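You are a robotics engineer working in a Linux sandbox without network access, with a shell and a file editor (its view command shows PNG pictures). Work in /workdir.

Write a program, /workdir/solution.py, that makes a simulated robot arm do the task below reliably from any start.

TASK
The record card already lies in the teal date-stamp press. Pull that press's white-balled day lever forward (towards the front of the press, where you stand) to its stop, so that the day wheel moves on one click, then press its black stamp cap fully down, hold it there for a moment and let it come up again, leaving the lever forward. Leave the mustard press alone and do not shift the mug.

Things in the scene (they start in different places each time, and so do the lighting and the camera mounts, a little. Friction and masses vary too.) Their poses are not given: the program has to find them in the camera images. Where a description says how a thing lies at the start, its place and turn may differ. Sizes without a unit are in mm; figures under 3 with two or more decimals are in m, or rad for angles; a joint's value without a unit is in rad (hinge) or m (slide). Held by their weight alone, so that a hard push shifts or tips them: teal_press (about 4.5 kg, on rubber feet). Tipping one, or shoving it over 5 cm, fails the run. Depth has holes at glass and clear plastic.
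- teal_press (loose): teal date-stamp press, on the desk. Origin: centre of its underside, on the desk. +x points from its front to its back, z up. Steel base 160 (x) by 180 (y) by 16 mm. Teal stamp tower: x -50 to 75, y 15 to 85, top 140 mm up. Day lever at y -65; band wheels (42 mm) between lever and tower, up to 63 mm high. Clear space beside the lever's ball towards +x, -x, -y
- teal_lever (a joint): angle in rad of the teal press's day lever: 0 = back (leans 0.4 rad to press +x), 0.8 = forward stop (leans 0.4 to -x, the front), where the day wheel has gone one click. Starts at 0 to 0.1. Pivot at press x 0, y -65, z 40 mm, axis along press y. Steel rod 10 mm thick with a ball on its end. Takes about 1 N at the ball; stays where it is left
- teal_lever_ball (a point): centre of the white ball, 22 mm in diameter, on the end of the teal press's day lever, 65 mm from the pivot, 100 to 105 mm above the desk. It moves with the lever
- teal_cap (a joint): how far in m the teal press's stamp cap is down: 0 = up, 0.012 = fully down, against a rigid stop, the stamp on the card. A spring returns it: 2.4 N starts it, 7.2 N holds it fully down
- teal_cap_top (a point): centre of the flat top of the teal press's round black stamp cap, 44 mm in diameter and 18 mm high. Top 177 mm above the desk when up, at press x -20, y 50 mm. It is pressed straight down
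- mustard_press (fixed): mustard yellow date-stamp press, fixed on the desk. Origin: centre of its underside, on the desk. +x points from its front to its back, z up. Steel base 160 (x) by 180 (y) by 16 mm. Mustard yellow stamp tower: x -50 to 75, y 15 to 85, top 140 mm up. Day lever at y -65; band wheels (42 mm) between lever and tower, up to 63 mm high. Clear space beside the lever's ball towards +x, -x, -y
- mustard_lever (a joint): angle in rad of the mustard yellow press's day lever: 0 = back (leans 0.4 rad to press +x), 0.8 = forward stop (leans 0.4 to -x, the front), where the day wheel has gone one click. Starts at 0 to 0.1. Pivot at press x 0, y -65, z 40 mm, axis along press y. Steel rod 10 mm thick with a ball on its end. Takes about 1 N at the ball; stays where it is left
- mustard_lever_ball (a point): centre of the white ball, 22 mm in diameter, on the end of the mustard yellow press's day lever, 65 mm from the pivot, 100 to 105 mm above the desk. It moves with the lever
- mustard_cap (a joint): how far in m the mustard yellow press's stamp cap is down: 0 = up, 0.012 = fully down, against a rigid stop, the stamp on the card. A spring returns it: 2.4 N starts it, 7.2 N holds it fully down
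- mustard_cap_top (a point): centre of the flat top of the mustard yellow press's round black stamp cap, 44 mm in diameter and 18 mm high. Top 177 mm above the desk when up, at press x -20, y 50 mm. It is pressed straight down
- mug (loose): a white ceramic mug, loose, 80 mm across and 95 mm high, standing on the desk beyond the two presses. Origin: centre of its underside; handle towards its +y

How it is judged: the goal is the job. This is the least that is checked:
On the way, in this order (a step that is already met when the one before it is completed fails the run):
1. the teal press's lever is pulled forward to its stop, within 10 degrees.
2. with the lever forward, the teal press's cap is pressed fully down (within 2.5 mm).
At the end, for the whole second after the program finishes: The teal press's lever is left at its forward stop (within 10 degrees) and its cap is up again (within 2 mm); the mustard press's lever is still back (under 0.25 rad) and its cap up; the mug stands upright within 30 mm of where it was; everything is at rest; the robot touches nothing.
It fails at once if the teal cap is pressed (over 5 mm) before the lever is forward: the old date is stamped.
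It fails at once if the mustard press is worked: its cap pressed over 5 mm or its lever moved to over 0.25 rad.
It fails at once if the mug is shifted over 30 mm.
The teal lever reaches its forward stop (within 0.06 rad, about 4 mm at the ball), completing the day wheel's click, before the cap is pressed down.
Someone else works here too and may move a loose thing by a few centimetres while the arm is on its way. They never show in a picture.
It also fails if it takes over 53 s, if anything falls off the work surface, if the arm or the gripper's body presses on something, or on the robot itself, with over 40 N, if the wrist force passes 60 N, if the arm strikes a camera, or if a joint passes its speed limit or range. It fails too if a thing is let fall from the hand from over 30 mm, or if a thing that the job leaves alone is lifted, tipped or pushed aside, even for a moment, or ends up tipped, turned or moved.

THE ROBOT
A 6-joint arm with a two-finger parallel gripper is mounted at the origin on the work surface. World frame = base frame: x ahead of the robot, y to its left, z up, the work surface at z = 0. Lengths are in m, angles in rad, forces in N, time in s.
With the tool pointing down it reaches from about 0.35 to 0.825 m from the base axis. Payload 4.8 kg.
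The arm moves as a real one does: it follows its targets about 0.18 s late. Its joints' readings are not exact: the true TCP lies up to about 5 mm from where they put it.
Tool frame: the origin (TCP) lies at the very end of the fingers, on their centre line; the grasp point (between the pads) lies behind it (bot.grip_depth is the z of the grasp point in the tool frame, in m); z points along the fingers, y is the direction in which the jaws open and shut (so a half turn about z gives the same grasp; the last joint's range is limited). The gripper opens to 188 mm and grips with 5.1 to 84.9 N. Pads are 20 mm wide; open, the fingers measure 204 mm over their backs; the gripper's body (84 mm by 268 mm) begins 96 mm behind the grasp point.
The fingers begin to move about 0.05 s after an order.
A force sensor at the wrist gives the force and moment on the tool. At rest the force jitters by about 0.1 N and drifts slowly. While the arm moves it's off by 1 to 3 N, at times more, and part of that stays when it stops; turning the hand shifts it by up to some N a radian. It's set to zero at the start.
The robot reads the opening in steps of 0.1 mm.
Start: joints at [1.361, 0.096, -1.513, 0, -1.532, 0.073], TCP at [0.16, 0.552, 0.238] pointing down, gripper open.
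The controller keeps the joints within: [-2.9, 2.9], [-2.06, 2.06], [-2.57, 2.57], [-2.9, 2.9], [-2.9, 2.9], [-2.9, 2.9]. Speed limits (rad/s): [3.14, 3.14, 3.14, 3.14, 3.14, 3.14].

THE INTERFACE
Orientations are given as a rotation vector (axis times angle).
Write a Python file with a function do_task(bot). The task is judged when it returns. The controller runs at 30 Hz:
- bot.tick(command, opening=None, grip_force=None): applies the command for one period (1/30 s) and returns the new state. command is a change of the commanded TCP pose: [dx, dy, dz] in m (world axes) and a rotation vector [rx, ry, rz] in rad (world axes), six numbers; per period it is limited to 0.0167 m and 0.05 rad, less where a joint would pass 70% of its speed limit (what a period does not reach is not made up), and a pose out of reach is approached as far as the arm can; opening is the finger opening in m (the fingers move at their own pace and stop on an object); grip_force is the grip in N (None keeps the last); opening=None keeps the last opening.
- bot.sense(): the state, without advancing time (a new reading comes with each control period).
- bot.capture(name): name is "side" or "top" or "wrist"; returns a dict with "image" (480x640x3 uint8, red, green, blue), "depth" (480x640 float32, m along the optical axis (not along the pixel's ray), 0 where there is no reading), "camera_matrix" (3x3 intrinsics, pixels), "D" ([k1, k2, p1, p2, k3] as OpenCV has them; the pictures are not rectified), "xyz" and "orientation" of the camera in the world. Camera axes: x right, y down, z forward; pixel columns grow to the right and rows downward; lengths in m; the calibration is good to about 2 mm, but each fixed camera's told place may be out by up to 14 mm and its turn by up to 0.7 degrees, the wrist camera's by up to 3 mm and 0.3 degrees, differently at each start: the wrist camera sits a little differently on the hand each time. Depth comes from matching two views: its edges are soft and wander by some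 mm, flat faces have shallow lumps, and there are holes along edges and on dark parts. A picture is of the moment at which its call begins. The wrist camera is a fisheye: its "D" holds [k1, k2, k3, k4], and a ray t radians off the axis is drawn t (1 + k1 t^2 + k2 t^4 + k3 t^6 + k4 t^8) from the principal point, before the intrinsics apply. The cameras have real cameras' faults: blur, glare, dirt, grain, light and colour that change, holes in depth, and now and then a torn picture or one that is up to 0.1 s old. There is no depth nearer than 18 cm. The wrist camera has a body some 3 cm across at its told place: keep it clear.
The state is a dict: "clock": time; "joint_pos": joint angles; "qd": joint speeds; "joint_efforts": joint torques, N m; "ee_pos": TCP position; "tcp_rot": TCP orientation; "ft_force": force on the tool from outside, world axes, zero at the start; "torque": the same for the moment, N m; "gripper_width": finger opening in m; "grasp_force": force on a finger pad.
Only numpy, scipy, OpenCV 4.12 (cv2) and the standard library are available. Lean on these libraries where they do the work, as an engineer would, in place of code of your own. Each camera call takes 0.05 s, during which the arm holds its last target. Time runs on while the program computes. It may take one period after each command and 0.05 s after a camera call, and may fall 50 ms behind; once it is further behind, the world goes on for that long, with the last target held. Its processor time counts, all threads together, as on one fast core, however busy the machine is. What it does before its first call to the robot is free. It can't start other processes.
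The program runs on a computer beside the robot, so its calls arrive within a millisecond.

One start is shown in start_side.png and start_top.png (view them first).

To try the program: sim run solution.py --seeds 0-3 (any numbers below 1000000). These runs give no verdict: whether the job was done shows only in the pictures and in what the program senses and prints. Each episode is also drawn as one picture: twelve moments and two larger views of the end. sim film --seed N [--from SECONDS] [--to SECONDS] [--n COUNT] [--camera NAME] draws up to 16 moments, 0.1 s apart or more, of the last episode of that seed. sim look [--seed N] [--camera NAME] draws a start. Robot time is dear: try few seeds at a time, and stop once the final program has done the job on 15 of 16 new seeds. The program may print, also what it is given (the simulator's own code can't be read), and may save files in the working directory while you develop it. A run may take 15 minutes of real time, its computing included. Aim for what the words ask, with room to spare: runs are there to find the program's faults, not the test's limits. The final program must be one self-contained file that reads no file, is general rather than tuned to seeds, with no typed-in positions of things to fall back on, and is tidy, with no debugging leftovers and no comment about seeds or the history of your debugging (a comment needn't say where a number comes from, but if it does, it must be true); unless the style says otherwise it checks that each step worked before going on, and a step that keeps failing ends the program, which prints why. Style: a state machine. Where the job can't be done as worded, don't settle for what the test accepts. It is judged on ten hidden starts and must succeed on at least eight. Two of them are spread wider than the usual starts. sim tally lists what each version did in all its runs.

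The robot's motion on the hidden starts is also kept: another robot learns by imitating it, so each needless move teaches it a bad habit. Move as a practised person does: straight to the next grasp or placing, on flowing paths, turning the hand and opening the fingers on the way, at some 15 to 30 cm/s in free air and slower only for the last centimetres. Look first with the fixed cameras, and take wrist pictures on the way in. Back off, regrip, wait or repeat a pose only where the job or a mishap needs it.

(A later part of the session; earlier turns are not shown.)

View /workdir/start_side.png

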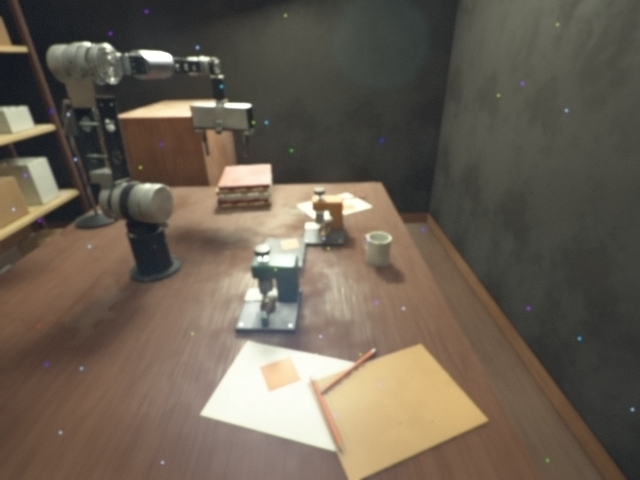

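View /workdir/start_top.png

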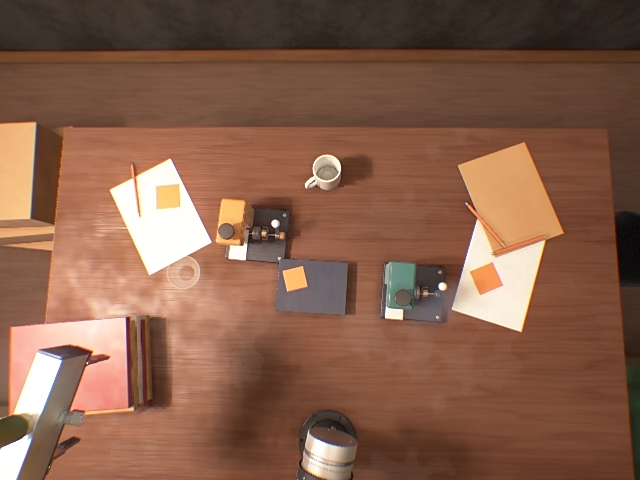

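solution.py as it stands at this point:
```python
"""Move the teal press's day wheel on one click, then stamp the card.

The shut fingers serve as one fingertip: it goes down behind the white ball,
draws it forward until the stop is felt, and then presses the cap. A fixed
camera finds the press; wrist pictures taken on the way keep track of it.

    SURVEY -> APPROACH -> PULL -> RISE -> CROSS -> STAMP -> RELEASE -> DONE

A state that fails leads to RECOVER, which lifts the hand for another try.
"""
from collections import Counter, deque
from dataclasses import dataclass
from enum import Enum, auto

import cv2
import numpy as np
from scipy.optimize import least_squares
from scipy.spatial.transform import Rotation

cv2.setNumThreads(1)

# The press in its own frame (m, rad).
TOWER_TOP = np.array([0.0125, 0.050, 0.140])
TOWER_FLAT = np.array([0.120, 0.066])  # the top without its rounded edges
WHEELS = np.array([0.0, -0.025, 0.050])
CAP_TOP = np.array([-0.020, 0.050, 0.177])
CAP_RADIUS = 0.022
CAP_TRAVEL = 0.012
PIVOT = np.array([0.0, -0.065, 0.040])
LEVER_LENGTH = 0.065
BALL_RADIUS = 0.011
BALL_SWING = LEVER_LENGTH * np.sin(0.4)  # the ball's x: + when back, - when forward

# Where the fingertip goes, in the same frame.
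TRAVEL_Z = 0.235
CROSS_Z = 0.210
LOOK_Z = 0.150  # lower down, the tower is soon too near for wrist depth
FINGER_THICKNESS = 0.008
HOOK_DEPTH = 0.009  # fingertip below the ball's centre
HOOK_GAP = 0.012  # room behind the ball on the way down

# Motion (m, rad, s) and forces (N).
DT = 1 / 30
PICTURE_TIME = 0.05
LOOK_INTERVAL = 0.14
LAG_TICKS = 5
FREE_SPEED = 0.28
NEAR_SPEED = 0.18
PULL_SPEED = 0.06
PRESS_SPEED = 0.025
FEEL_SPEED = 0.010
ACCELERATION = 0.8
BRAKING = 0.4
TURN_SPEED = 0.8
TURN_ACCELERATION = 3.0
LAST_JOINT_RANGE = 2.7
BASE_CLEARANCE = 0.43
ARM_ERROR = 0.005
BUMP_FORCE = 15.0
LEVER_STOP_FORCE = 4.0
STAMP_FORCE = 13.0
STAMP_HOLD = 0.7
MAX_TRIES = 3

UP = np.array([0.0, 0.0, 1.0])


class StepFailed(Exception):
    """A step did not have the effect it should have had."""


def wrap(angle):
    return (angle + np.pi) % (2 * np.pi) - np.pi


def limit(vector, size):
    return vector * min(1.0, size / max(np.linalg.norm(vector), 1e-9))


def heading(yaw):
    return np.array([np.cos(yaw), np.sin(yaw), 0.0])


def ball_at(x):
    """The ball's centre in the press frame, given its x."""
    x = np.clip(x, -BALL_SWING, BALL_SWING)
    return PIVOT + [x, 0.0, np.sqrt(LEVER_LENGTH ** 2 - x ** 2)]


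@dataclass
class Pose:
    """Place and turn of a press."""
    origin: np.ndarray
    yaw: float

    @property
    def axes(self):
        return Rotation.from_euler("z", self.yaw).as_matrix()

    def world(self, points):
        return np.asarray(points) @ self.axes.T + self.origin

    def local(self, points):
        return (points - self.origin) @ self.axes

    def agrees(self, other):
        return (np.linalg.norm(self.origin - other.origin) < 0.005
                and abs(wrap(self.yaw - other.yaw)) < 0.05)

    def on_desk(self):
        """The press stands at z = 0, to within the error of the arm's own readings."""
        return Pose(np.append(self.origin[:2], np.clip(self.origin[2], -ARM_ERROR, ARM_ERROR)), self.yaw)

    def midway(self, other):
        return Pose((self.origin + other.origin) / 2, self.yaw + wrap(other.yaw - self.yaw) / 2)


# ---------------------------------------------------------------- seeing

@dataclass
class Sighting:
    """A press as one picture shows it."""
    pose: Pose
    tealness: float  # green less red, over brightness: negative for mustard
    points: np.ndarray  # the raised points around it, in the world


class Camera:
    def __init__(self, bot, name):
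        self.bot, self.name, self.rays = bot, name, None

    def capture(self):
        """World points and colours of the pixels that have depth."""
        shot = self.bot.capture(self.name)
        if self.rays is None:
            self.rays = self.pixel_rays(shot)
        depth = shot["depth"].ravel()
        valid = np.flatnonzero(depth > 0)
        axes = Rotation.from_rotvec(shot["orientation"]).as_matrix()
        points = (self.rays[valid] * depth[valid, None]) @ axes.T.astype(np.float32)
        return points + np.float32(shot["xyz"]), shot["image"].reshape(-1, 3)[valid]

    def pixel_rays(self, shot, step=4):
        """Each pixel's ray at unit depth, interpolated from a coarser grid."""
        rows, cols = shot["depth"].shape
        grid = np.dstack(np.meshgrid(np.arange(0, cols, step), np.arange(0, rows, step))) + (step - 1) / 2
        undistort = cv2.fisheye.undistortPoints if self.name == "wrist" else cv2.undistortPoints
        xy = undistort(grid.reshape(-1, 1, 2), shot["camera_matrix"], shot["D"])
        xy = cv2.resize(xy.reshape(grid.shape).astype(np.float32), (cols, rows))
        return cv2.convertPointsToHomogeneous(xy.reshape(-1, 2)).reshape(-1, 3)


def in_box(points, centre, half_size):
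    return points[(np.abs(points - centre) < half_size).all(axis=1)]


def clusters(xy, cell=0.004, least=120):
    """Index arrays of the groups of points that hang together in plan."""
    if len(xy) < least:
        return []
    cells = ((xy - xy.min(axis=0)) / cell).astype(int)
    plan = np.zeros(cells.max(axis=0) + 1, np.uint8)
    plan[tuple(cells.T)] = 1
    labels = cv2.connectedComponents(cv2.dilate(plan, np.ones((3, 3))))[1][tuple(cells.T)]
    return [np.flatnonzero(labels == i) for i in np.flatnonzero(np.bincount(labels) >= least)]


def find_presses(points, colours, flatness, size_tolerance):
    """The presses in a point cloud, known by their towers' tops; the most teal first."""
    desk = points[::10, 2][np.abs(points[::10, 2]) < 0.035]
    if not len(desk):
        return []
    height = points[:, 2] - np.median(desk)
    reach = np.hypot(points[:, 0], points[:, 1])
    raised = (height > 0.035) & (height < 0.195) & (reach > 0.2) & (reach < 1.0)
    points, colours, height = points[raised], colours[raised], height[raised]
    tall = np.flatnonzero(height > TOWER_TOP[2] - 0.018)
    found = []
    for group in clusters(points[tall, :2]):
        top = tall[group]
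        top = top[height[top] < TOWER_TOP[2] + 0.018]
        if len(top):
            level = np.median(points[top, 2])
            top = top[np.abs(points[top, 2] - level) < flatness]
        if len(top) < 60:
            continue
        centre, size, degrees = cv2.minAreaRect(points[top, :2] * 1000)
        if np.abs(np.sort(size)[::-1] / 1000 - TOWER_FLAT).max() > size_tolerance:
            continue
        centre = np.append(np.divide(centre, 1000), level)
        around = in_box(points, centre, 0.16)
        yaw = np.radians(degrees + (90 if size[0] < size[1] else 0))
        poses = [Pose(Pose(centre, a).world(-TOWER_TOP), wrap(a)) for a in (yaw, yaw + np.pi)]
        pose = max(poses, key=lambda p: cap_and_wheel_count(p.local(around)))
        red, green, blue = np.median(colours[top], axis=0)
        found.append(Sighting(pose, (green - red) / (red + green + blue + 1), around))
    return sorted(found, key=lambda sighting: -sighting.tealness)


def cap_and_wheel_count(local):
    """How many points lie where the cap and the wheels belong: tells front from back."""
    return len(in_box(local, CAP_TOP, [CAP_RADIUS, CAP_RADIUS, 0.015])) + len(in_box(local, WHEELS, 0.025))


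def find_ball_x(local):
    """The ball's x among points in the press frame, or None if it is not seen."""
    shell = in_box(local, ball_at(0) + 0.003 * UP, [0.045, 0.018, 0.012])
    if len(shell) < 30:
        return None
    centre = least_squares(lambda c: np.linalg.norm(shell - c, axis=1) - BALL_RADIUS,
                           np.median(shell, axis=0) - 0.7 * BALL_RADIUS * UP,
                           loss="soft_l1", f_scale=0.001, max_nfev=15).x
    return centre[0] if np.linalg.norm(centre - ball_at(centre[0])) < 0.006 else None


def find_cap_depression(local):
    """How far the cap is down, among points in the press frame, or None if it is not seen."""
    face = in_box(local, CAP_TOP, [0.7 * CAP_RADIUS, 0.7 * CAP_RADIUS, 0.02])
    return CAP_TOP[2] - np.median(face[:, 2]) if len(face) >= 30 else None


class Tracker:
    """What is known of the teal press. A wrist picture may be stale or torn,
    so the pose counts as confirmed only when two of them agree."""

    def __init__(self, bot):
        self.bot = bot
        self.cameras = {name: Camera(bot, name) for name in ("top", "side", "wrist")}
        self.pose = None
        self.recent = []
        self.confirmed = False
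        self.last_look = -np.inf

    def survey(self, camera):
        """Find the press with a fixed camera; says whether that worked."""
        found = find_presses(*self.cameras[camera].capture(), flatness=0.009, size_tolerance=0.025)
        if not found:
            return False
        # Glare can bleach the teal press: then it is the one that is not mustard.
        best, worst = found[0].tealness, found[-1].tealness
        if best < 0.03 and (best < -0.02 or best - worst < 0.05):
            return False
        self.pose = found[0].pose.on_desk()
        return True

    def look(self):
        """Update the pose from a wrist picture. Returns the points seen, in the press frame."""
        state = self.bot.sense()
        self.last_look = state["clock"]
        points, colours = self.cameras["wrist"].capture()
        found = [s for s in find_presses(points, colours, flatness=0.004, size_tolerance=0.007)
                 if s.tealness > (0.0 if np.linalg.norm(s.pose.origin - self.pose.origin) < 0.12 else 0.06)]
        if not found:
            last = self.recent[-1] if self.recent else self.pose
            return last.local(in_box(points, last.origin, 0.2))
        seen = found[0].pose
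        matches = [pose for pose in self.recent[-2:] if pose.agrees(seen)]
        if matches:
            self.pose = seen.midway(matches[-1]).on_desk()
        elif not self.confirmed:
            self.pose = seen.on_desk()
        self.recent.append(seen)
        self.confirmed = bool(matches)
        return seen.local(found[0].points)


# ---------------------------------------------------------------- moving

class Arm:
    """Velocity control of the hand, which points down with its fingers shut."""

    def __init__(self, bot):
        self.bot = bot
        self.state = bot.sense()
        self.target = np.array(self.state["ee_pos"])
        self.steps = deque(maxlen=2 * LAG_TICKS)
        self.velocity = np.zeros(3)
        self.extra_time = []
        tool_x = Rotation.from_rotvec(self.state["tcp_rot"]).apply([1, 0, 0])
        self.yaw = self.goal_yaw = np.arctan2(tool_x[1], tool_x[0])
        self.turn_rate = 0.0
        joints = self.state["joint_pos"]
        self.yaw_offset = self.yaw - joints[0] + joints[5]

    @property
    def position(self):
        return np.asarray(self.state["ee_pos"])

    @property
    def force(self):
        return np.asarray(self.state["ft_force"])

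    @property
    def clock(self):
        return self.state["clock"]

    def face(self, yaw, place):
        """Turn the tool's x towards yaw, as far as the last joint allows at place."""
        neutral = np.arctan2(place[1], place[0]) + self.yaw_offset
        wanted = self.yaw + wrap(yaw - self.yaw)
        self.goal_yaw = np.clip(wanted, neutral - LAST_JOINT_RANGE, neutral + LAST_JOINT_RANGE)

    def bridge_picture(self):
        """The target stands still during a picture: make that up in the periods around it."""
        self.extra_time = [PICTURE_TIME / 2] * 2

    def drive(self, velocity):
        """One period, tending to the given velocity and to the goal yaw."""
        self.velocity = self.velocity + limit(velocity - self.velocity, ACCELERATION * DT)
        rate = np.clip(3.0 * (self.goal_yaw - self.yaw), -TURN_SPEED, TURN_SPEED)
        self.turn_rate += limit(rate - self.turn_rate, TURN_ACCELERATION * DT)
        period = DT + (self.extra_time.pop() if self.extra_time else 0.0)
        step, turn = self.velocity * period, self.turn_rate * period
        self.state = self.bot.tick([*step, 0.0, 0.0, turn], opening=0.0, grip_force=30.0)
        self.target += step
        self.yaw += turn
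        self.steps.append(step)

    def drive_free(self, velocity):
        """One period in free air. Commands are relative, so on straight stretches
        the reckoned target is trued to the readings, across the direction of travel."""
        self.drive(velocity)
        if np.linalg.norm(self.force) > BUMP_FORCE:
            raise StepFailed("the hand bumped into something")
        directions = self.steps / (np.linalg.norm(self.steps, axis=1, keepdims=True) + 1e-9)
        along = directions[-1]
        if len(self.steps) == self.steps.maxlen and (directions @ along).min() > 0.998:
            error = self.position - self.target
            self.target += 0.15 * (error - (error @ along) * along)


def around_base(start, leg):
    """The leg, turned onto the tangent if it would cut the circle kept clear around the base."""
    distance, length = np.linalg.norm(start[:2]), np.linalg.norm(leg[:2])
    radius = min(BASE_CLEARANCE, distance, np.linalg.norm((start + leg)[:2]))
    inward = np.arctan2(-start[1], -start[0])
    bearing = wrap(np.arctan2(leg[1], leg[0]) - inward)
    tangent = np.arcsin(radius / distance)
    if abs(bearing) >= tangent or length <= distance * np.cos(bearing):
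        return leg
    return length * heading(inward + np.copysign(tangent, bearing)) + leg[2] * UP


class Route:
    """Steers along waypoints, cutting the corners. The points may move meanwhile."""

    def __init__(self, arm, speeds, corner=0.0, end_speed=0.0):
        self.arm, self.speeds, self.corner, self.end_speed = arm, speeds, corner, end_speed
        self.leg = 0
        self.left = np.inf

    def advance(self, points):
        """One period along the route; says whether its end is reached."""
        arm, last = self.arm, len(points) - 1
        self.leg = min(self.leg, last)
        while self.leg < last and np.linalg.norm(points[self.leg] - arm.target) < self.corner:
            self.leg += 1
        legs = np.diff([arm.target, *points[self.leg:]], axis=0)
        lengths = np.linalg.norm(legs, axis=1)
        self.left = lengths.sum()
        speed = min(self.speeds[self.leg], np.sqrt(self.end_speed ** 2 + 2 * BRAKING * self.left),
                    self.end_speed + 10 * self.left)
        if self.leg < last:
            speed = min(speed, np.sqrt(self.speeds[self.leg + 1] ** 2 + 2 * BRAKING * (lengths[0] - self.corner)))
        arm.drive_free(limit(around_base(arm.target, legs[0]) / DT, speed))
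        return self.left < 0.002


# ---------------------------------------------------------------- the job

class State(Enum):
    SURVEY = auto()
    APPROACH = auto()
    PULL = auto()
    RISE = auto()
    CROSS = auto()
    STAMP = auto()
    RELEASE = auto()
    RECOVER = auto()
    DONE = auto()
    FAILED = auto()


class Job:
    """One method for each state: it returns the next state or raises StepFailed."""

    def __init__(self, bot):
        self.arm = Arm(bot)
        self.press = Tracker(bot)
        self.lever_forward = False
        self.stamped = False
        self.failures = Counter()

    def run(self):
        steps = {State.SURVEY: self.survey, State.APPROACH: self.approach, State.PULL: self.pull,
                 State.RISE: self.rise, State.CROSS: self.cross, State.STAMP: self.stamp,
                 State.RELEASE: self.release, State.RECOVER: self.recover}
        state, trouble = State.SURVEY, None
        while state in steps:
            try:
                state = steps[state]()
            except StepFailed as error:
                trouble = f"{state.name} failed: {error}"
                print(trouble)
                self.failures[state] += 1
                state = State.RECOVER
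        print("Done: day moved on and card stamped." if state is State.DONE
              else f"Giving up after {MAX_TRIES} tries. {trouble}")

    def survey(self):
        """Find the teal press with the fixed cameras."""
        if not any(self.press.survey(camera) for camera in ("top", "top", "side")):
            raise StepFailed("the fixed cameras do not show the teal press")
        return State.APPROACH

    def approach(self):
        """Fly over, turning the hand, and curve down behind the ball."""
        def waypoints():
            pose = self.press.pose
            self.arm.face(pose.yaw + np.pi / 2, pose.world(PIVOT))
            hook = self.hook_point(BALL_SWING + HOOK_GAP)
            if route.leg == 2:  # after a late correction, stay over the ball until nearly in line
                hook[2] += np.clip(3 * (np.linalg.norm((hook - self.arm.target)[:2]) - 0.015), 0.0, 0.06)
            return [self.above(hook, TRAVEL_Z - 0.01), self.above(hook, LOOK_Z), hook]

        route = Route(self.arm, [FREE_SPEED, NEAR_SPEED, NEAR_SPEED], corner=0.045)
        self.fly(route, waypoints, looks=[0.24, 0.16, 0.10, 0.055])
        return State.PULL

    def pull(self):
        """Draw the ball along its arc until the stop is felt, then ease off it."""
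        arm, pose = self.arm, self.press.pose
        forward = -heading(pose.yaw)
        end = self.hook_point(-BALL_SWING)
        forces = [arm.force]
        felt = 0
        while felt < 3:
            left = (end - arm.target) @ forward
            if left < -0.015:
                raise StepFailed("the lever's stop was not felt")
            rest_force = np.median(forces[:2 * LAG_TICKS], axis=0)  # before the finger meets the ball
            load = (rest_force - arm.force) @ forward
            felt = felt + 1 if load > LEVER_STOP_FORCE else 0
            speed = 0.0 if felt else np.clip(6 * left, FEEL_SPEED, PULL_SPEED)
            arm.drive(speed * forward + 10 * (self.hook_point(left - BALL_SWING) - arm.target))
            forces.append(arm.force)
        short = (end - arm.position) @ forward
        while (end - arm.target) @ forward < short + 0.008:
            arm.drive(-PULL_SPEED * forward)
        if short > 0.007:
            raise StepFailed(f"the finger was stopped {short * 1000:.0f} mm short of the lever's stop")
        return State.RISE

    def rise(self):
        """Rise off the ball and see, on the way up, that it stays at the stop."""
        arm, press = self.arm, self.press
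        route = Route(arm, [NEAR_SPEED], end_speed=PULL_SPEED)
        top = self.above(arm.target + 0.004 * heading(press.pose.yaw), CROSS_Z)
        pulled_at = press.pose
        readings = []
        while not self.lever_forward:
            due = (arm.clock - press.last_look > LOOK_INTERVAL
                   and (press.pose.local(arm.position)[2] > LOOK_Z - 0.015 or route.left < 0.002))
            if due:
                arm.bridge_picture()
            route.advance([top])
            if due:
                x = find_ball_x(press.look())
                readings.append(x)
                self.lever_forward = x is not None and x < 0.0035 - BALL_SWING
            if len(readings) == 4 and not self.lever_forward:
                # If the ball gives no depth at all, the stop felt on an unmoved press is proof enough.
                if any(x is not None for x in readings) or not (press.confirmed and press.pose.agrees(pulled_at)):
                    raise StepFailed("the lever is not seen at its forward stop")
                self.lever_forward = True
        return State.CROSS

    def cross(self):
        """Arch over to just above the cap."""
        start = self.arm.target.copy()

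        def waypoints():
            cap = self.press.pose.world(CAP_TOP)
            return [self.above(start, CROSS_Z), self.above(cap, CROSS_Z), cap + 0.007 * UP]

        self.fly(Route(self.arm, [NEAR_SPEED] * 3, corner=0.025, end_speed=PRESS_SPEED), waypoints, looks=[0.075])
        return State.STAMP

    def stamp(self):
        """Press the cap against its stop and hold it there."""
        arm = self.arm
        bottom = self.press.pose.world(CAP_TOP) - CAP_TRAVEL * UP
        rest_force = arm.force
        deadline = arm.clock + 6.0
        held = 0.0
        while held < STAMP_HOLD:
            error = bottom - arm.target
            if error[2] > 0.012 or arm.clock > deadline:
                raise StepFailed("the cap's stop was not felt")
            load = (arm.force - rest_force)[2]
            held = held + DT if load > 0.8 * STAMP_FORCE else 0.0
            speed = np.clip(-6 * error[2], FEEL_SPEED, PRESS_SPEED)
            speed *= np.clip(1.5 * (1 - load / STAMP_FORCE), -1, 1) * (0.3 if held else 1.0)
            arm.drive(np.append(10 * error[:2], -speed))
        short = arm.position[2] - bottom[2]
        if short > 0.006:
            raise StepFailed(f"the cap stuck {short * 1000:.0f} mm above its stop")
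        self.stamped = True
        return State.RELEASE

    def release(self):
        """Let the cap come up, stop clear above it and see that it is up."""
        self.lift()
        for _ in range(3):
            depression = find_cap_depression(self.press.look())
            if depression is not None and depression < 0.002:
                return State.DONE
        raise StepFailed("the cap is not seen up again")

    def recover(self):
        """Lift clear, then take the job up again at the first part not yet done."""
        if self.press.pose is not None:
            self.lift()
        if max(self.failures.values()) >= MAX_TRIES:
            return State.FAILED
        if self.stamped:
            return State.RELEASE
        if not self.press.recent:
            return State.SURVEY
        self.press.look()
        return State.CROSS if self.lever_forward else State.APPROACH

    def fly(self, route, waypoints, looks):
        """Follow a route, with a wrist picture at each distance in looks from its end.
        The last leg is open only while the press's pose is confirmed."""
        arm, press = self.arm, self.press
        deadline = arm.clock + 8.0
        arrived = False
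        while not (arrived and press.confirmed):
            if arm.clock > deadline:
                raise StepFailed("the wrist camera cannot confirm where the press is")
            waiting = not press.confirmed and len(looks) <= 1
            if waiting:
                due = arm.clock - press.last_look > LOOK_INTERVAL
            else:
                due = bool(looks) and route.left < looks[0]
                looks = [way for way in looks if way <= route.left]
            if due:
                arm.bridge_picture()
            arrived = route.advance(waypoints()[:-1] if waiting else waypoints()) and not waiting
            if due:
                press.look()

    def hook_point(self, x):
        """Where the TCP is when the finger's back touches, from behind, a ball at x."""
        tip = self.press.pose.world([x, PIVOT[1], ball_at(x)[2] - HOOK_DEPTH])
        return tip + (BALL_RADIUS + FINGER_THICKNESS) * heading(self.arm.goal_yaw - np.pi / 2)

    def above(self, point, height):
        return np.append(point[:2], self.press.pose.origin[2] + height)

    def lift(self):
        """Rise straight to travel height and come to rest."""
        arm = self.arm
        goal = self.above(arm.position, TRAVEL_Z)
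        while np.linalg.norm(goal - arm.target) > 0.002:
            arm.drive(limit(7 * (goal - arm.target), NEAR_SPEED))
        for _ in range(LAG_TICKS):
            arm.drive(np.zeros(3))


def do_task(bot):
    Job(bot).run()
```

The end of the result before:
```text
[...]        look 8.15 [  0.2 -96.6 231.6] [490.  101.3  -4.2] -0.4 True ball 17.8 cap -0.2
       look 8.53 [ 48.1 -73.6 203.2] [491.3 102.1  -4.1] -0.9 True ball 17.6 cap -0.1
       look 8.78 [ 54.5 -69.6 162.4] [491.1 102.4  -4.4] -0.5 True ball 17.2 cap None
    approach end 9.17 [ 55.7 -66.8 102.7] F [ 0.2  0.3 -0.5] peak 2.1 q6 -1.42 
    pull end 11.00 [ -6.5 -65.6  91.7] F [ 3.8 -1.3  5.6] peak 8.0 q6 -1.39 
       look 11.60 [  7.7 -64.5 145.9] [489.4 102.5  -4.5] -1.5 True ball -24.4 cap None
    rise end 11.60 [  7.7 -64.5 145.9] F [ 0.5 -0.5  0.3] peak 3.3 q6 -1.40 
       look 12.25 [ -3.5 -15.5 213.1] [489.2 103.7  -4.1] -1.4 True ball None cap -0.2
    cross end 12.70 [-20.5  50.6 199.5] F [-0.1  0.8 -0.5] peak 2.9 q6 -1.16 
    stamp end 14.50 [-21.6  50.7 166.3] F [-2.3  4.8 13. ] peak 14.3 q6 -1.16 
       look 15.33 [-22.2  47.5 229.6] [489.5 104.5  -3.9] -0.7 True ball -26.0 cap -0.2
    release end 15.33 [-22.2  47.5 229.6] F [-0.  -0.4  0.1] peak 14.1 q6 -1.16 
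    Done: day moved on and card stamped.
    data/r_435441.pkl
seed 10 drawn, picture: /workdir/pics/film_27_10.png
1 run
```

```bash
cd /workdir; python3 - <<'E'
s=open('solution.py').read();old=s
def rep(a,b):
    global s
    assert s.count(a)==1,a
    s=s.replace(a,b)
rep("0.10, 0.055])","0.11, 0.065])")
rep("np.linalg.norm(self.origin - other.origin) < 0.005","np.linalg.norm((self.origin - other.origin)[:2]) < 0.005")
rep("abs(wrap(self.yaw - other.yaw)) < 0.05","abs(wrap(self.yaw - other.yaw)) < 0.06")
rep('''    def on_desk(self):
        """The press stands at z = 0, to within the error of the arm's own readings."""''','''    def on_desk(self, level):
        """At the measured level, which can differ from 0 only by the error of the arm's readings."""''')
rep("np.clip(self.origin[2], -ARM","np.clip(level, -ARM")
rep("found[0].pose.on_desk()","found[0].pose.on_desk(0.0)")
rep('''        if matches:
            self.pose = seen.midway(matches[-1]).on_desk()
        elif not self.confirmed:
            self.pose = seen.on_desk()
        self.recent.append(seen)
''','''        self.recent.append(seen)
        level = np.median([pose.origin[2] for pose in self.recent])
        if matches:
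            self.pose = seen.midway(matches[-1]).on_desk(level)
        elif not self.confirmed:
            self.pose = seen.on_desk(level)
''')
rep('''    def drive(self, velocity):
''','''    def halt(self):
        """Stop the target where it is, without a braking distance."""
        self.velocity = np.zeros(3)

    def drive(self, velocity):
''')
rep('''            if due:
                press.look()
''','''            if due:
                was_confirmed = press.confirmed
                press.look()
                if was_confirmed and not press.confirmed and not looks:
                    arm.halt()
''')
rep('''        goal = self.above(arm.position, TRAVEL_Z)
''','''        arm.halt()
        goal = self.above(arm.position, TRAVEL_Z)
''')
open('solution.py','w').write(s)
for n in('late','stale'):
    t=open(f'f_{n}.py').read();assert t.startswith(old);open(f'f_{n}.py','w').write(s+t[len(old):])
E
sim run f_late.py --seeds 17; sim run f_stale.py --seeds 14; sed -n '/^class State/,$p' solution.py
```

```text
seed 17: ran (12.12 s)
  peaks (forces smoothed over 0.04 s; joint_speed as a share of its limit): {'wrist_N': 13.71, 'joint_speed': 0.2}
  printed:
    survey end 0.00 [-458.4  312.1  235.3] F [0. 0. 0.] peak 0.0 q6 0.07 (array([492.1, 110. ,   0. ]), -19)
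       look 2.18 [-69.9  17.5 230.1] [505.1 100.1  -2.6] -18.8 False ball 23.8 cap -0.2
       look 2.50 [  0.8 -31.5 228. ] [505.   99.   -2.9] -18.5 True ball 22.9 cap -0.3
       look 2.82 [ 45.2 -57.7 210.8] [505.1  99.   -3.1] -18.7 True ball 21.5 cap -0.3
       look 3.07 [ 56.1 -61.3 173.3] [540.2  91.1  -3. ] -18.6 False ball 21.0 cap -0.2
       look 3.25 [ 20.2 -66.8 144.6] [540.9  91.   -2.9] -18.0 True ball 19.9 cap None
    approach end 4.10 [ 58.6 -64.2 100.7] F [-0.  -0.3 -1.5] peak 3.5 q6 -1.16 
    pull end 6.23 [ -6.5 -65.1  90.1] F [ 0.7 -2.5  1.1] peak 7.4 q6 -1.11 
       look 6.83 [  8.5 -64.  145.6] [540.2  91.2  -2.9] -18.7 True ball -26.2 cap None
    rise end 6.83 [  8.5 -64.  145.6] F [ 0.2 -0.4 -0.3] peak 1.3 q6 -1.12 
       look 7.52 [ -4.  -17.6 218.3] [540.2  92.4  -3. ] -18.8 True ball None cap -0.3
    cross end 7.97 [-17.4  50.3 198.5] F [-0.2  2.2  0.6] peak 4.0 q6 -0.92 
    stamp end 9.93 [-18.9  50.  164.7] F [-0.5  1.7 13.7] peak 13.8 q6 -0.91 
       look 10.77 [-18.6  48.7 229.6] [540.5  92.4  -2.8] -18.6 True ball None cap -0.2
    release end 10.77 [-18.6  48.7 229.6] F [0.1 0.2 0.4] peak 13.9 q6 -0.91 
    Done: day moved on and card stamped.
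    data/r_431438.pkl
seed 17 drawn, picture: /workdir/pics/film_28_17.png
1 run
seed 14: ran (12.17 s)
  peaks (forces smoothed over 0.04 s; joint_speed as a share of its limit): {'wrist_N': 14.02, 'joint_speed': 0.26}
  printed:
    survey end 0.00 [-328.7  672.   235.3] F [0. 0. 0.] peak 0.0 q6 0.07 (array([ 500.9, -111.8,    0. ]), 1)
       look 2.88 [  0.4  73.3 228.7] [ 505.7 -125.8   -1.6] 4.5 False ball None cap None
       look 3.20 [ 24.4   8.  229.4] [ 513.4 -140.6   -6.6] 4.1 False ball None cap -0.2
       look 3.55 [ 52.  -57.3 205.2] [ 506.9 -127.7   -1.6] 3.8 True ball 19.1 cap -0.1
       look 3.77 [ 58.9 -68.8 175.2] [ 506.5 -126.8  -19.9] 3.8 True ball 18.3 cap -0.1
    approach end 4.22 [ 56.3 -68.5 103.2] F [ 0.2 -0.2 -1.4] peak 2.4 q6 -1.90 
    pull end 6.22 [ -7.7 -66.9  90.8] F [ 5.6  1.4 -1. ] peak 7.6 q6 -1.93 
       look 6.82 [  5.7 -68.4 144. ] [ 506.1 -128.4   -2.2] 4.7 True ball -26.3 cap None
    rise end 6.82 [  5.7 -68.4 144. ] F [ 0.  -0.5 -1.2] peak 3.7 q6 -1.92 
       look 7.50 [ -4.6 -16.5 217. ] [ 505.9 -127.3   -1.7] 4.0 True ball None cap -0.1
    cross end 7.95 [-20.9  49.3 196.2] F [-0.1  0.6 -0.5] peak 4.4 q6 -1.72 
    stamp end 9.98 [-20.3  50.2 163.9] F [-3.6  1.6 13.6] peak 14.2 q6 -1.72 
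       look 10.82 [-20.3  48.6 229.5] [ 504.4 -125.4   -1.5] 3.7 True ball None cap -0.1
    release end 10.82 [-20.3  48.6 229.5] F [0.4 0.1 0.1] peak 14.1 q6 -1.72 
    Done: day moved on and card stamped.
    data/r_428008.pkl
seed 14 drawn, picture: /workdir/pics/film_29_14.png
1 run
class State(Enum):
    SURVEY = auto()
    APPROACH = auto()
    PULL = auto()
    RISE = auto()
    CROSS = auto()
    STAMP = auto()
    RELEASE = auto()
    RECOVER = auto()
    DONE = auto()
    FAILED = auto()


class Job:
    """One method for each state: it returns the next state or raises StepFailed."""

    def __init__(self, bot):
        self.arm = Arm(bot)
        self.press = Tracker(bot)
        self.lever_forward = False
        self.stamped = False
        self.failures = Counter()

    def run(self):
        steps = {State.SURVEY: self.survey, State.APPROACH: self.approach, State.PULL: self.pull,
                 State.RISE: self.rise, State.CROSS: self.cross, State.STAMP: self.stamp,
                 State.RELEASE: self.release, State.RECOVER: self.recover}
        state, trouble = State.SURVEY, None
        while state in steps:
            try:
                state = steps[state]()
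            except StepFailed as error:
                trouble = f"{state.name} failed: {error}"
                print(trouble)
                self.failures[state] += 1
                state = State.RECOVER
        print("Done: day moved on and card stamped." if state is State.DONE
              else f"Giving up after {MAX_TRIES} tries. {trouble}")

    def survey(self):
        """Find the teal press with the fixed cameras."""
        if not any(self.press.survey(camera) for camera in ("top", "top", "side")):
            raise StepFailed("the fixed cameras do not show the teal press")
        return State.APPROACH

    def approach(self):
        """Fly over, turning the hand, and curve down behind the ball."""
        def waypoints():
            pose = self.press.pose
            self.arm.face(pose.yaw + np.pi / 2, pose.world(PIVOT))
            hook = self.hook_point(BALL_SWING + HOOK_GAP)
            if route.leg == 2:  # after a late correction, stay over the ball until nearly in line
                hook[2] += np.clip(3 * (np.linalg.norm((hook - self.arm.target)[:2]) - 0.015), 0.0, 0.06)
            return [self.above(hook, TRAVEL_Z - 0.01), self.above(hook, LOOK_Z), hook]

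        route = Route(self.arm, [FREE_SPEED, NEAR_SPEED, NEAR_SPEED], corner=0.045)
        self.fly(route, waypoints, looks=[0.24, 0.16, 0.11, 0.065])
        return State.PULL

    def pull(self):
        """Draw the ball along its arc until the stop is felt, then ease off it."""
        arm, pose = self.arm, self.press.pose
        forward = -heading(pose.yaw)
        end = self.hook_point(-BALL_SWING)
        forces = [arm.force]
        felt = 0
        while felt < 3:
            left = (end - arm.target) @ forward
            if left < -0.015:
                raise StepFailed("the lever's stop was not felt")
            rest_force = np.median(forces[:2 * LAG_TICKS], axis=0)  # before the finger meets the ball
            load = (rest_force - arm.force) @ forward
            felt = felt + 1 if load > LEVER_STOP_FORCE else 0
            speed = 0.0 if felt else np.clip(6 * left, FEEL_SPEED, PULL_SPEED)
            arm.drive(speed * forward + 10 * (self.hook_point(left - BALL_SWING) - arm.target))
            forces.append(arm.force)
        short = (end - arm.position) @ forward
        while (end - arm.target) @ forward < short + 0.008:
            arm.drive(-PULL_SPEED * forward)
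        if short > 0.007:
            raise StepFailed(f"the finger was stopped {short * 1000:.0f} mm short of the lever's stop")
        return State.RISE

    def rise(self):
        """Rise off the ball and see, on the way up, that it stays at the stop."""
        arm, press = self.arm, self.press
        route = Route(arm, [NEAR_SPEED], end_speed=PULL_SPEED)
        top = self.above(arm.target + 0.004 * heading(press.pose.yaw), CROSS_Z)
        pulled_at = press.pose
        readings = []
        while not self.lever_forward:
            due = (arm.clock - press.last_look > LOOK_INTERVAL
                   and (press.pose.local(arm.position)[2] > LOOK_Z - 0.015 or route.left < 0.002))
            if due:
                arm.bridge_picture()
            route.advance([top])
            if due:
                x = find_ball_x(press.look())
                readings.append(x)
                self.lever_forward = x is not None and x < 0.0035 - BALL_SWING
            if len(readings) == 4 and not self.lever_forward:
                # If the ball gives no depth at all, the stop felt on an unmoved press is proof enough.
                if any(x is not None for x in readings) or not (press.confirmed and press.pose.agrees(pulled_at)):
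                    raise StepFailed("the lever is not seen at its forward stop")
                self.lever_forward = True
        return State.CROSS

    def cross(self):
        """Arch over to just above the cap."""
        start = self.arm.target.copy()

        def waypoints():
            cap = self.press.pose.world(CAP_TOP)
            return [self.above(start, CROSS_Z), self.above(cap, CROSS_Z), cap + 0.007 * UP]

        self.fly(Route(self.arm, [NEAR_SPEED] * 3, corner=0.025, end_speed=PRESS_SPEED), waypoints, looks=[0.075])
        return State.STAMP

    def stamp(self):
        """Press the cap against its stop and hold it there."""
        arm = self.arm
        bottom = self.press.pose.world(CAP_TOP) - CAP_TRAVEL * UP
        rest_force = arm.force
        deadline = arm.clock + 6.0
        held = 0.0
        while held < STAMP_HOLD:
            error = bottom - arm.target
            if error[2] > 0.012 or arm.clock > deadline:
                raise StepFailed("the cap's stop was not felt")
            load = (arm.force - rest_force)[2]
            held = held + DT if load > 0.8 * STAMP_FORCE else 0.0
            speed = np.clip(-6 * error[2], FEEL_SPEED, PRESS_SPEED)
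            speed *= np.clip(1.5 * (1 - load / STAMP_FORCE), -1, 1) * (0.3 if held else 1.0)
            arm.drive(np.append(10 * error[:2], -speed))
        short = arm.position[2] - bottom[2]
        if short > 0.006:
            raise StepFailed(f"the cap stuck {short * 1000:.0f} mm above its stop")
        self.stamped = True
        return State.RELEASE

    def release(self):
        """Let the cap come up, stop clear above it and see that it is up."""
        self.lift()
        for _ in range(3):
            depression = find_cap_depression(self.press.look())
            if depression is not None and depression < 0.002:
                return State.DONE
        raise StepFailed("the cap is not seen up again")

    def recover(self):
        """Lift clear, then take the job up again at the first part not yet done."""
        if self.press.pose is not None:
            self.lift()
        if max(self.failures.values()) >= MAX_TRIES:
            return State.FAILED
        if self.stamped:
            return State.RELEASE
        if not self.press.recent:
            return State.SURVEY
        self.press.look()
        return State.CROSS if self.lever_forward else State.APPROACH

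    def fly(self, route, waypoints, looks):
        """Follow a route, with a wrist picture at each distance in looks from its end.
        The last leg is open only while the press's pose is confirmed."""
        arm, press = self.arm, self.press
        deadline = arm.clock + 8.0
        arrived = False
        while not (arrived and press.confirmed):
            if arm.clock > deadline:
                raise StepFailed("the wrist camera cannot confirm where the press is")
            waiting = not press.confirmed and len(looks) <= 1
            if waiting:
                due = arm.clock - press.last_look > LOOK_INTERVAL
            else:
                due = bool(looks) and route.left < looks[0]
                looks = [way for way in looks if way <= route.left]
            if due:
                arm.bridge_picture()
            arrived = route.advance(waypoints()[:-1] if waiting else waypoints()) and not waiting
            if due:
                was_confirmed = press.confirmed
                press.look()
                if was_confirmed and not press.confirmed and not looks:
                    arm.halt()

    def hook_point(self, x):
        """Where the TCP is when the finger's back touches, from behind, a ball at x."""
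        tip = self.press.pose.world([x, PIVOT[1], ball_at(x)[2] - HOOK_DEPTH])
        return tip + (BALL_RADIUS + FINGER_THICKNESS) * heading(self.arm.goal_yaw - np.pi / 2)

    def above(self, point, height):
        return np.append(point[:2], self.press.pose.origin[2] + height)

    def lift(self):
        """Rise straight to travel height and come to rest."""
        arm = self.arm
        arm.halt()
        goal = self.above(arm.position, TRAVEL_Z)
        while np.linalg.norm(goal - arm.target) > 0.002:
            arm.drive(limit(7 * (goal - arm.target), NEAR_SPEED))
        for _ in range(LAG_TICKS):
            arm.drive(np.zeros(3))


def do_task(bot):
    Job(bot).run()
```

```bash
cd /workdir; sim run solution.py --seeds 1000-1007
```

```text
seed 1000: ran (12.43 s)
  peaks (forces smoothed over 0.04 s; joint_speed as a share of its limit): {'wrist_N': 14.2, 'joint_speed': 0.21}
  printed:
    Done: day moved on and card stamped.
seed 1001: ran (11.5 s)
  peaks (forces smoothed over 0.04 s; joint_speed as a share of its limit): {'wrist_N': 15.25, 'joint_speed': 0.41}
  printed:
    Done: day moved on and card stamped.
seed 1002: ran (12.37 s)
  peaks (forces smoothed over 0.04 s; joint_speed as a share of its limit): {'wrist_N': 14.58, 'joint_speed': 0.21}
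  printed:
    Done: day moved on and card stamped.
seed 1003: ran (11.53 s)
  peaks (forces smoothed over 0.04 s; joint_speed as a share of its limit): {'wrist_N': 14.52, 'joint_speed': 0.18}
  printed:
    Done: day moved on and card stamped.
seed 1004: ran (11.13 s)
  peaks (forces smoothed over 0.04 s; joint_speed as a share of its limit): {'wrist_N': 14.16, 'joint_speed': 0.24}
  printed:
    Done: day moved on and card stamped.
seed 1005: ran (11.03 s)
  peaks (forces smoothed over 0.04 s; joint_speed as a share of its limit): {'wrist_N': 13.69, 'joint_speed': 0.21}
  printed:
    Done: day moved on and card stamped.
seed 1006: ran (12.27 s)
  peaks (forces smoothed over 0.04 s; joint_speed as a share of its limit): {'wrist_N': 15.81, 'joint_speed': 0.29}
  printed:
    Done: day moved on and card stamped.
seed 1007: ran (12.47 s)
  peaks (forces smoothed over 0.04 s; joint_speed as a share of its limit): {'wrist_N': 13.74, 'joint_speed': 0.21}
  printed:
    Done: day moved on and card stamped.
seed 1000 drawn, picture: /workdir/pics/film_37_1000.png
seed 1001 drawn, picture: /workdir/pics/film_37_1001.png
seed 1002 drawn, picture: /workdir/pics/film_37_1002.png
seed 1003 drawn, picture: /workdir/pics/film_37_1003.png
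seed 1004 drawn, picture: /workdir/pics/film_37_1004.png
seed 1005 drawn, picture: /workdir/pics/film_37_1005.png
seed 1006 drawn, picture: /workdir/pics/film_37_1006.png
seed 1007 drawn, picture: /workdir/pics/film_37_1007.png
8 run
```

```bash
cd /workdir; sim run solution.py --seeds 1008-1015 | grep -v drawn; sim tally; python3 - <<'E'
import cv2,glob,numpy as np
im=[cv2.resize(cv2.imread(glob.glob(f'pics/film_*_{s}.png')[0])[810:1010,750:1050],None,fx=1.6,fy=1.6,interpolation=2) for s in range(1000,1016)]
cv2.imwrite('a.png',np.vstack([np.hstack(im[i:i+4]) for i in range(0,16,4)]))
E
```

View /workdir/a.png

```text
seed 1008: ran (12.27 s)
  peaks (forces smoothed over 0.04 s; joint_speed as a share of its limit): {'wrist_N': 15.8, 'joint_speed': 0.4}
  printed:
    Done: day moved on and card stamped.
seed 1009: ran (11.37 s)
  peaks (forces smoothed over 0.04 s; joint_speed as a share of its limit): {'wrist_N': 13.35, 'joint_speed': 0.2}
  printed:
    Done: day moved on and card stamped.
seed 1010: ran (12.17 s)
  peaks (forces smoothed over 0.04 s; joint_speed as a share of its limit): {'wrist_N': 15.64, 'joint_speed': 0.29}
  printed:
    Done: day moved on and card stamped.
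seed 1011: ran (12.33 s)
  peaks (forces smoothed over 0.04 s; joint_speed as a share of its limit): {'wrist_N': 14.76, 'joint_speed': 0.21}
  printed:
    Done: day moved on and card stamped.
seed 1012: ran (10.8 s)
  peaks (forces smoothed over 0.04 s; joint_speed as a share of its limit): {'wrist_N': 13.25, 'joint_speed': 0.4}
  printed:
    Done: day moved on and card stamped.
seed 1013: ran (11.17 s)
  peaks (forces smoothed over 0.04 s; joint_speed as a share of its limit): {'wrist_N': 14.19, 'joint_speed': 0.27}
  printed:
    Done: day moved on and card stamped.
seed 1014: ran (12.13 s)
  peaks (forces smoothed over 0.04 s; joint_speed as a share of its limit): {'wrist_N': 14.06, 'joint_speed': 0.4}
  printed:
    Done: day moved on and card stamped.
seed 1015: ran (12.37 s)
  peaks (forces smoothed over 0.04 s; joint_speed as a share of its limit): {'wrist_N': 15.77, 'joint_speed': 0.35}
  printed:
    Done: day moved on and card stamped.
8 run
version 1, grab.py: 6 runs, on seeds 0-5; peak wrist force 0 N, highest fall 0 mm, largest shift of a thing to be left alone 0 mm
version 2, ex.py: 3 runs, on seeds 2,9,11; peak wrist force 4 N, highest fall 0 mm, largest shift of a thing to be left alone 0 mm
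version 3, dev.py: 2 runs, on seeds 0-1; peak wrist force 15 N, highest fall 0 mm, largest shift of a thing to be left alone 0 mm
version 4, dev.py: 2 runs, on seeds 1,3; peak wrist force 16 N, highest fall 0 mm, largest shift of a thing to be left alone 0 mm
version 5, dev.py: 5 runs, on seeds 4-8; peak wrist force 16 N, highest fall 0 mm, largest shift of a thing to be left alone 0 mm
version 6, dev.py: 6 runs, on seeds 8,11-13,15-16; peak wrist force 15 N, highest fall 0 mm, largest shift of a thing to be left alone 0 mm
version 7, f_late.py: 1 runs, on seeds 17; peak wrist force 20 N, highest fall 0 mm, largest shift of a thing to be left alone 0 mm
version 8, f_stale.py: 1 runs, on seeds 14; peak wrist force 14 N, highest fall 0 mm, largest shift of a thing to be left alone 0 mm
version 9, f_miss.py: 1 runs, on seeds 10; peak wrist force 14 N, highest fall 0 mm, largest shift of a thing to be left alone 0 mm
version 10, f_late.py: 1 runs, on seeds 17; peak wrist force 14 N, highest fall 0 mm, largest shift of a thing to be left alone 0 mm
version 11, f_stale.py: 1 runs, on seeds 14; peak wrist force 14 N, highest fall 0 mm, largest shift of a thing to be left alone 0 mm
version 12, solution.py as it stands: 16 runs, on seeds 1000-1015; peak wrist force 16 N, highest fall 0 mm, largest shift of a thing to be left alone 0 mm
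```

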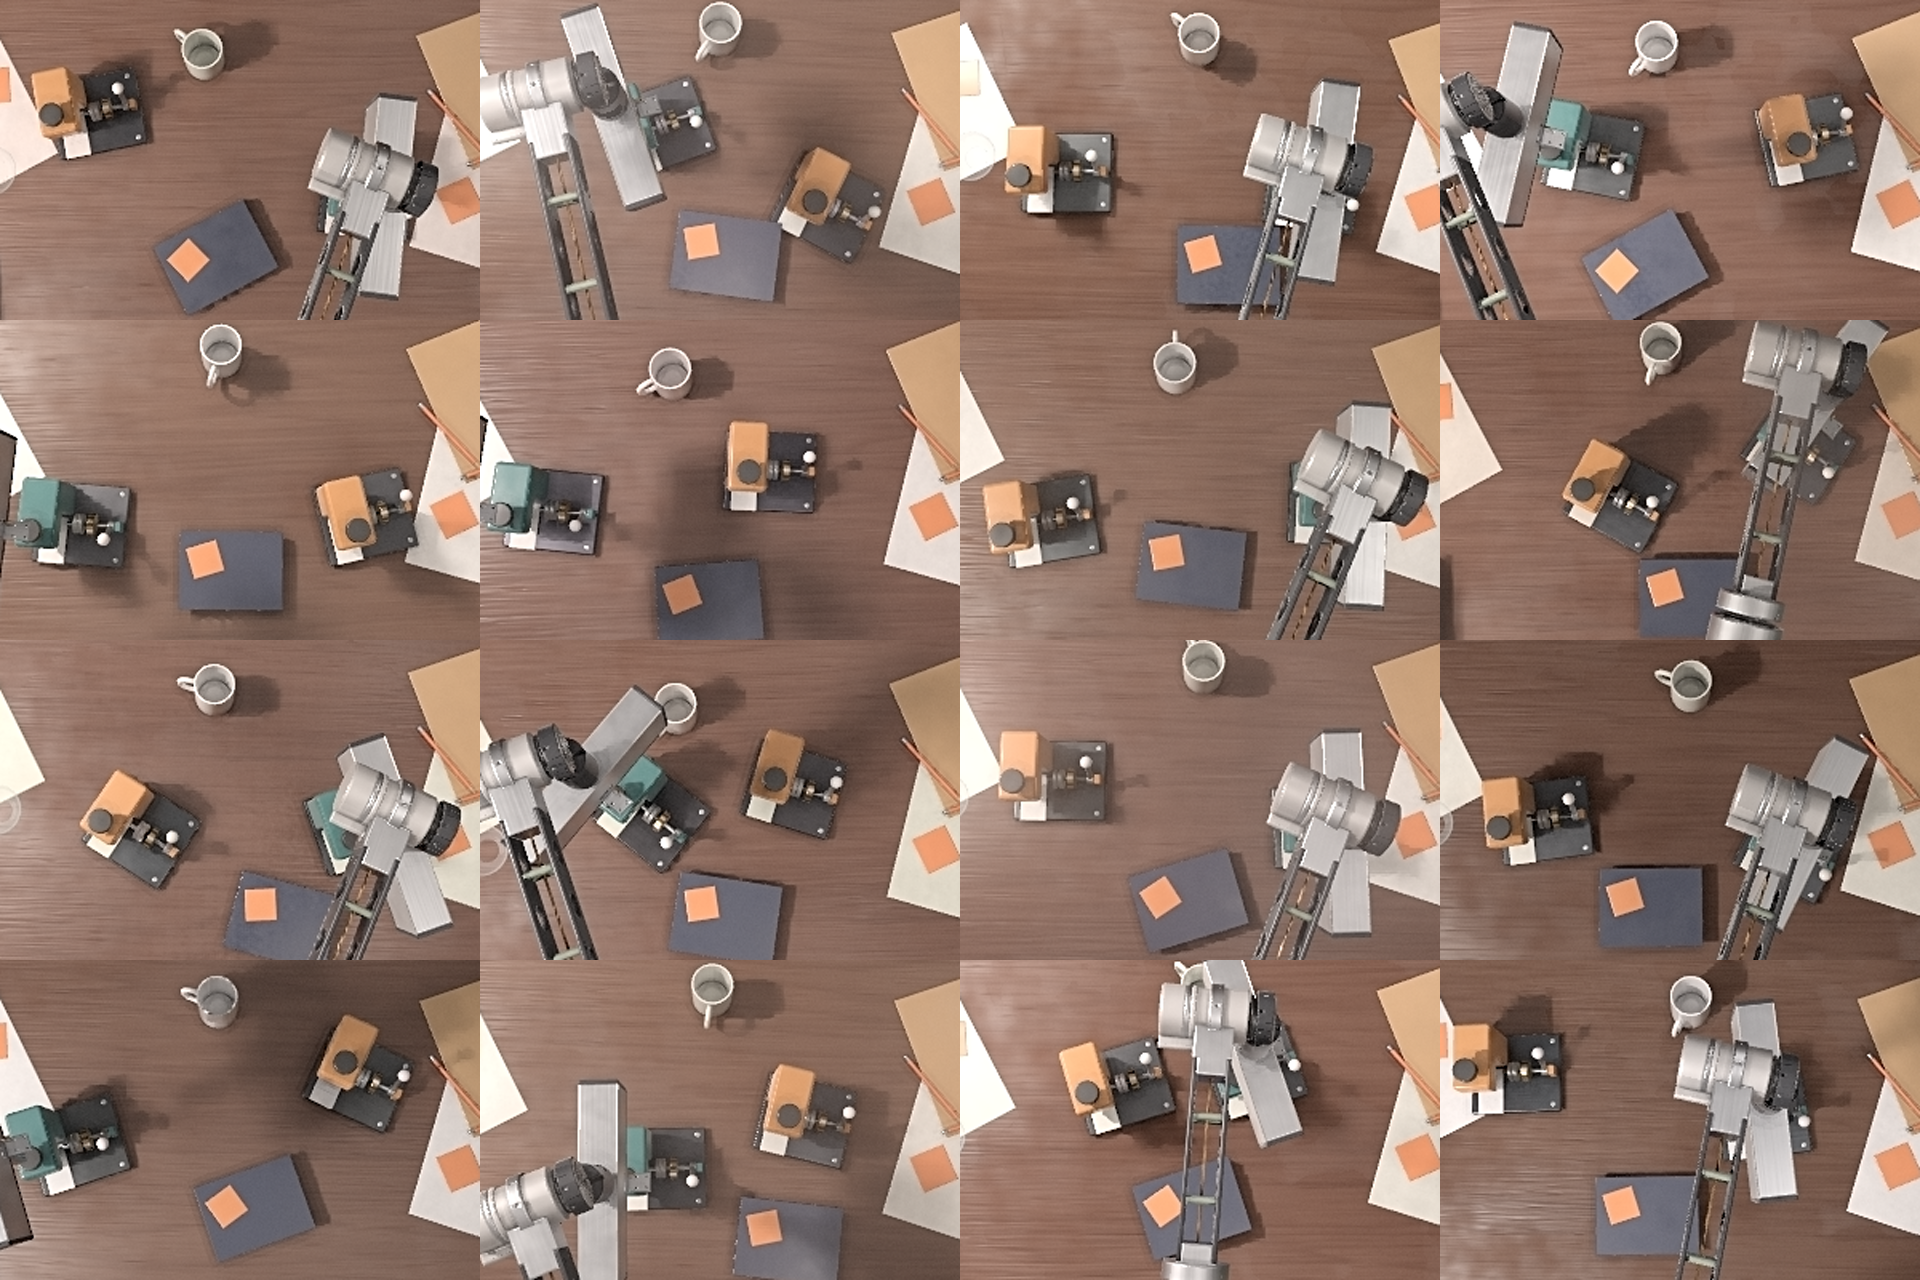

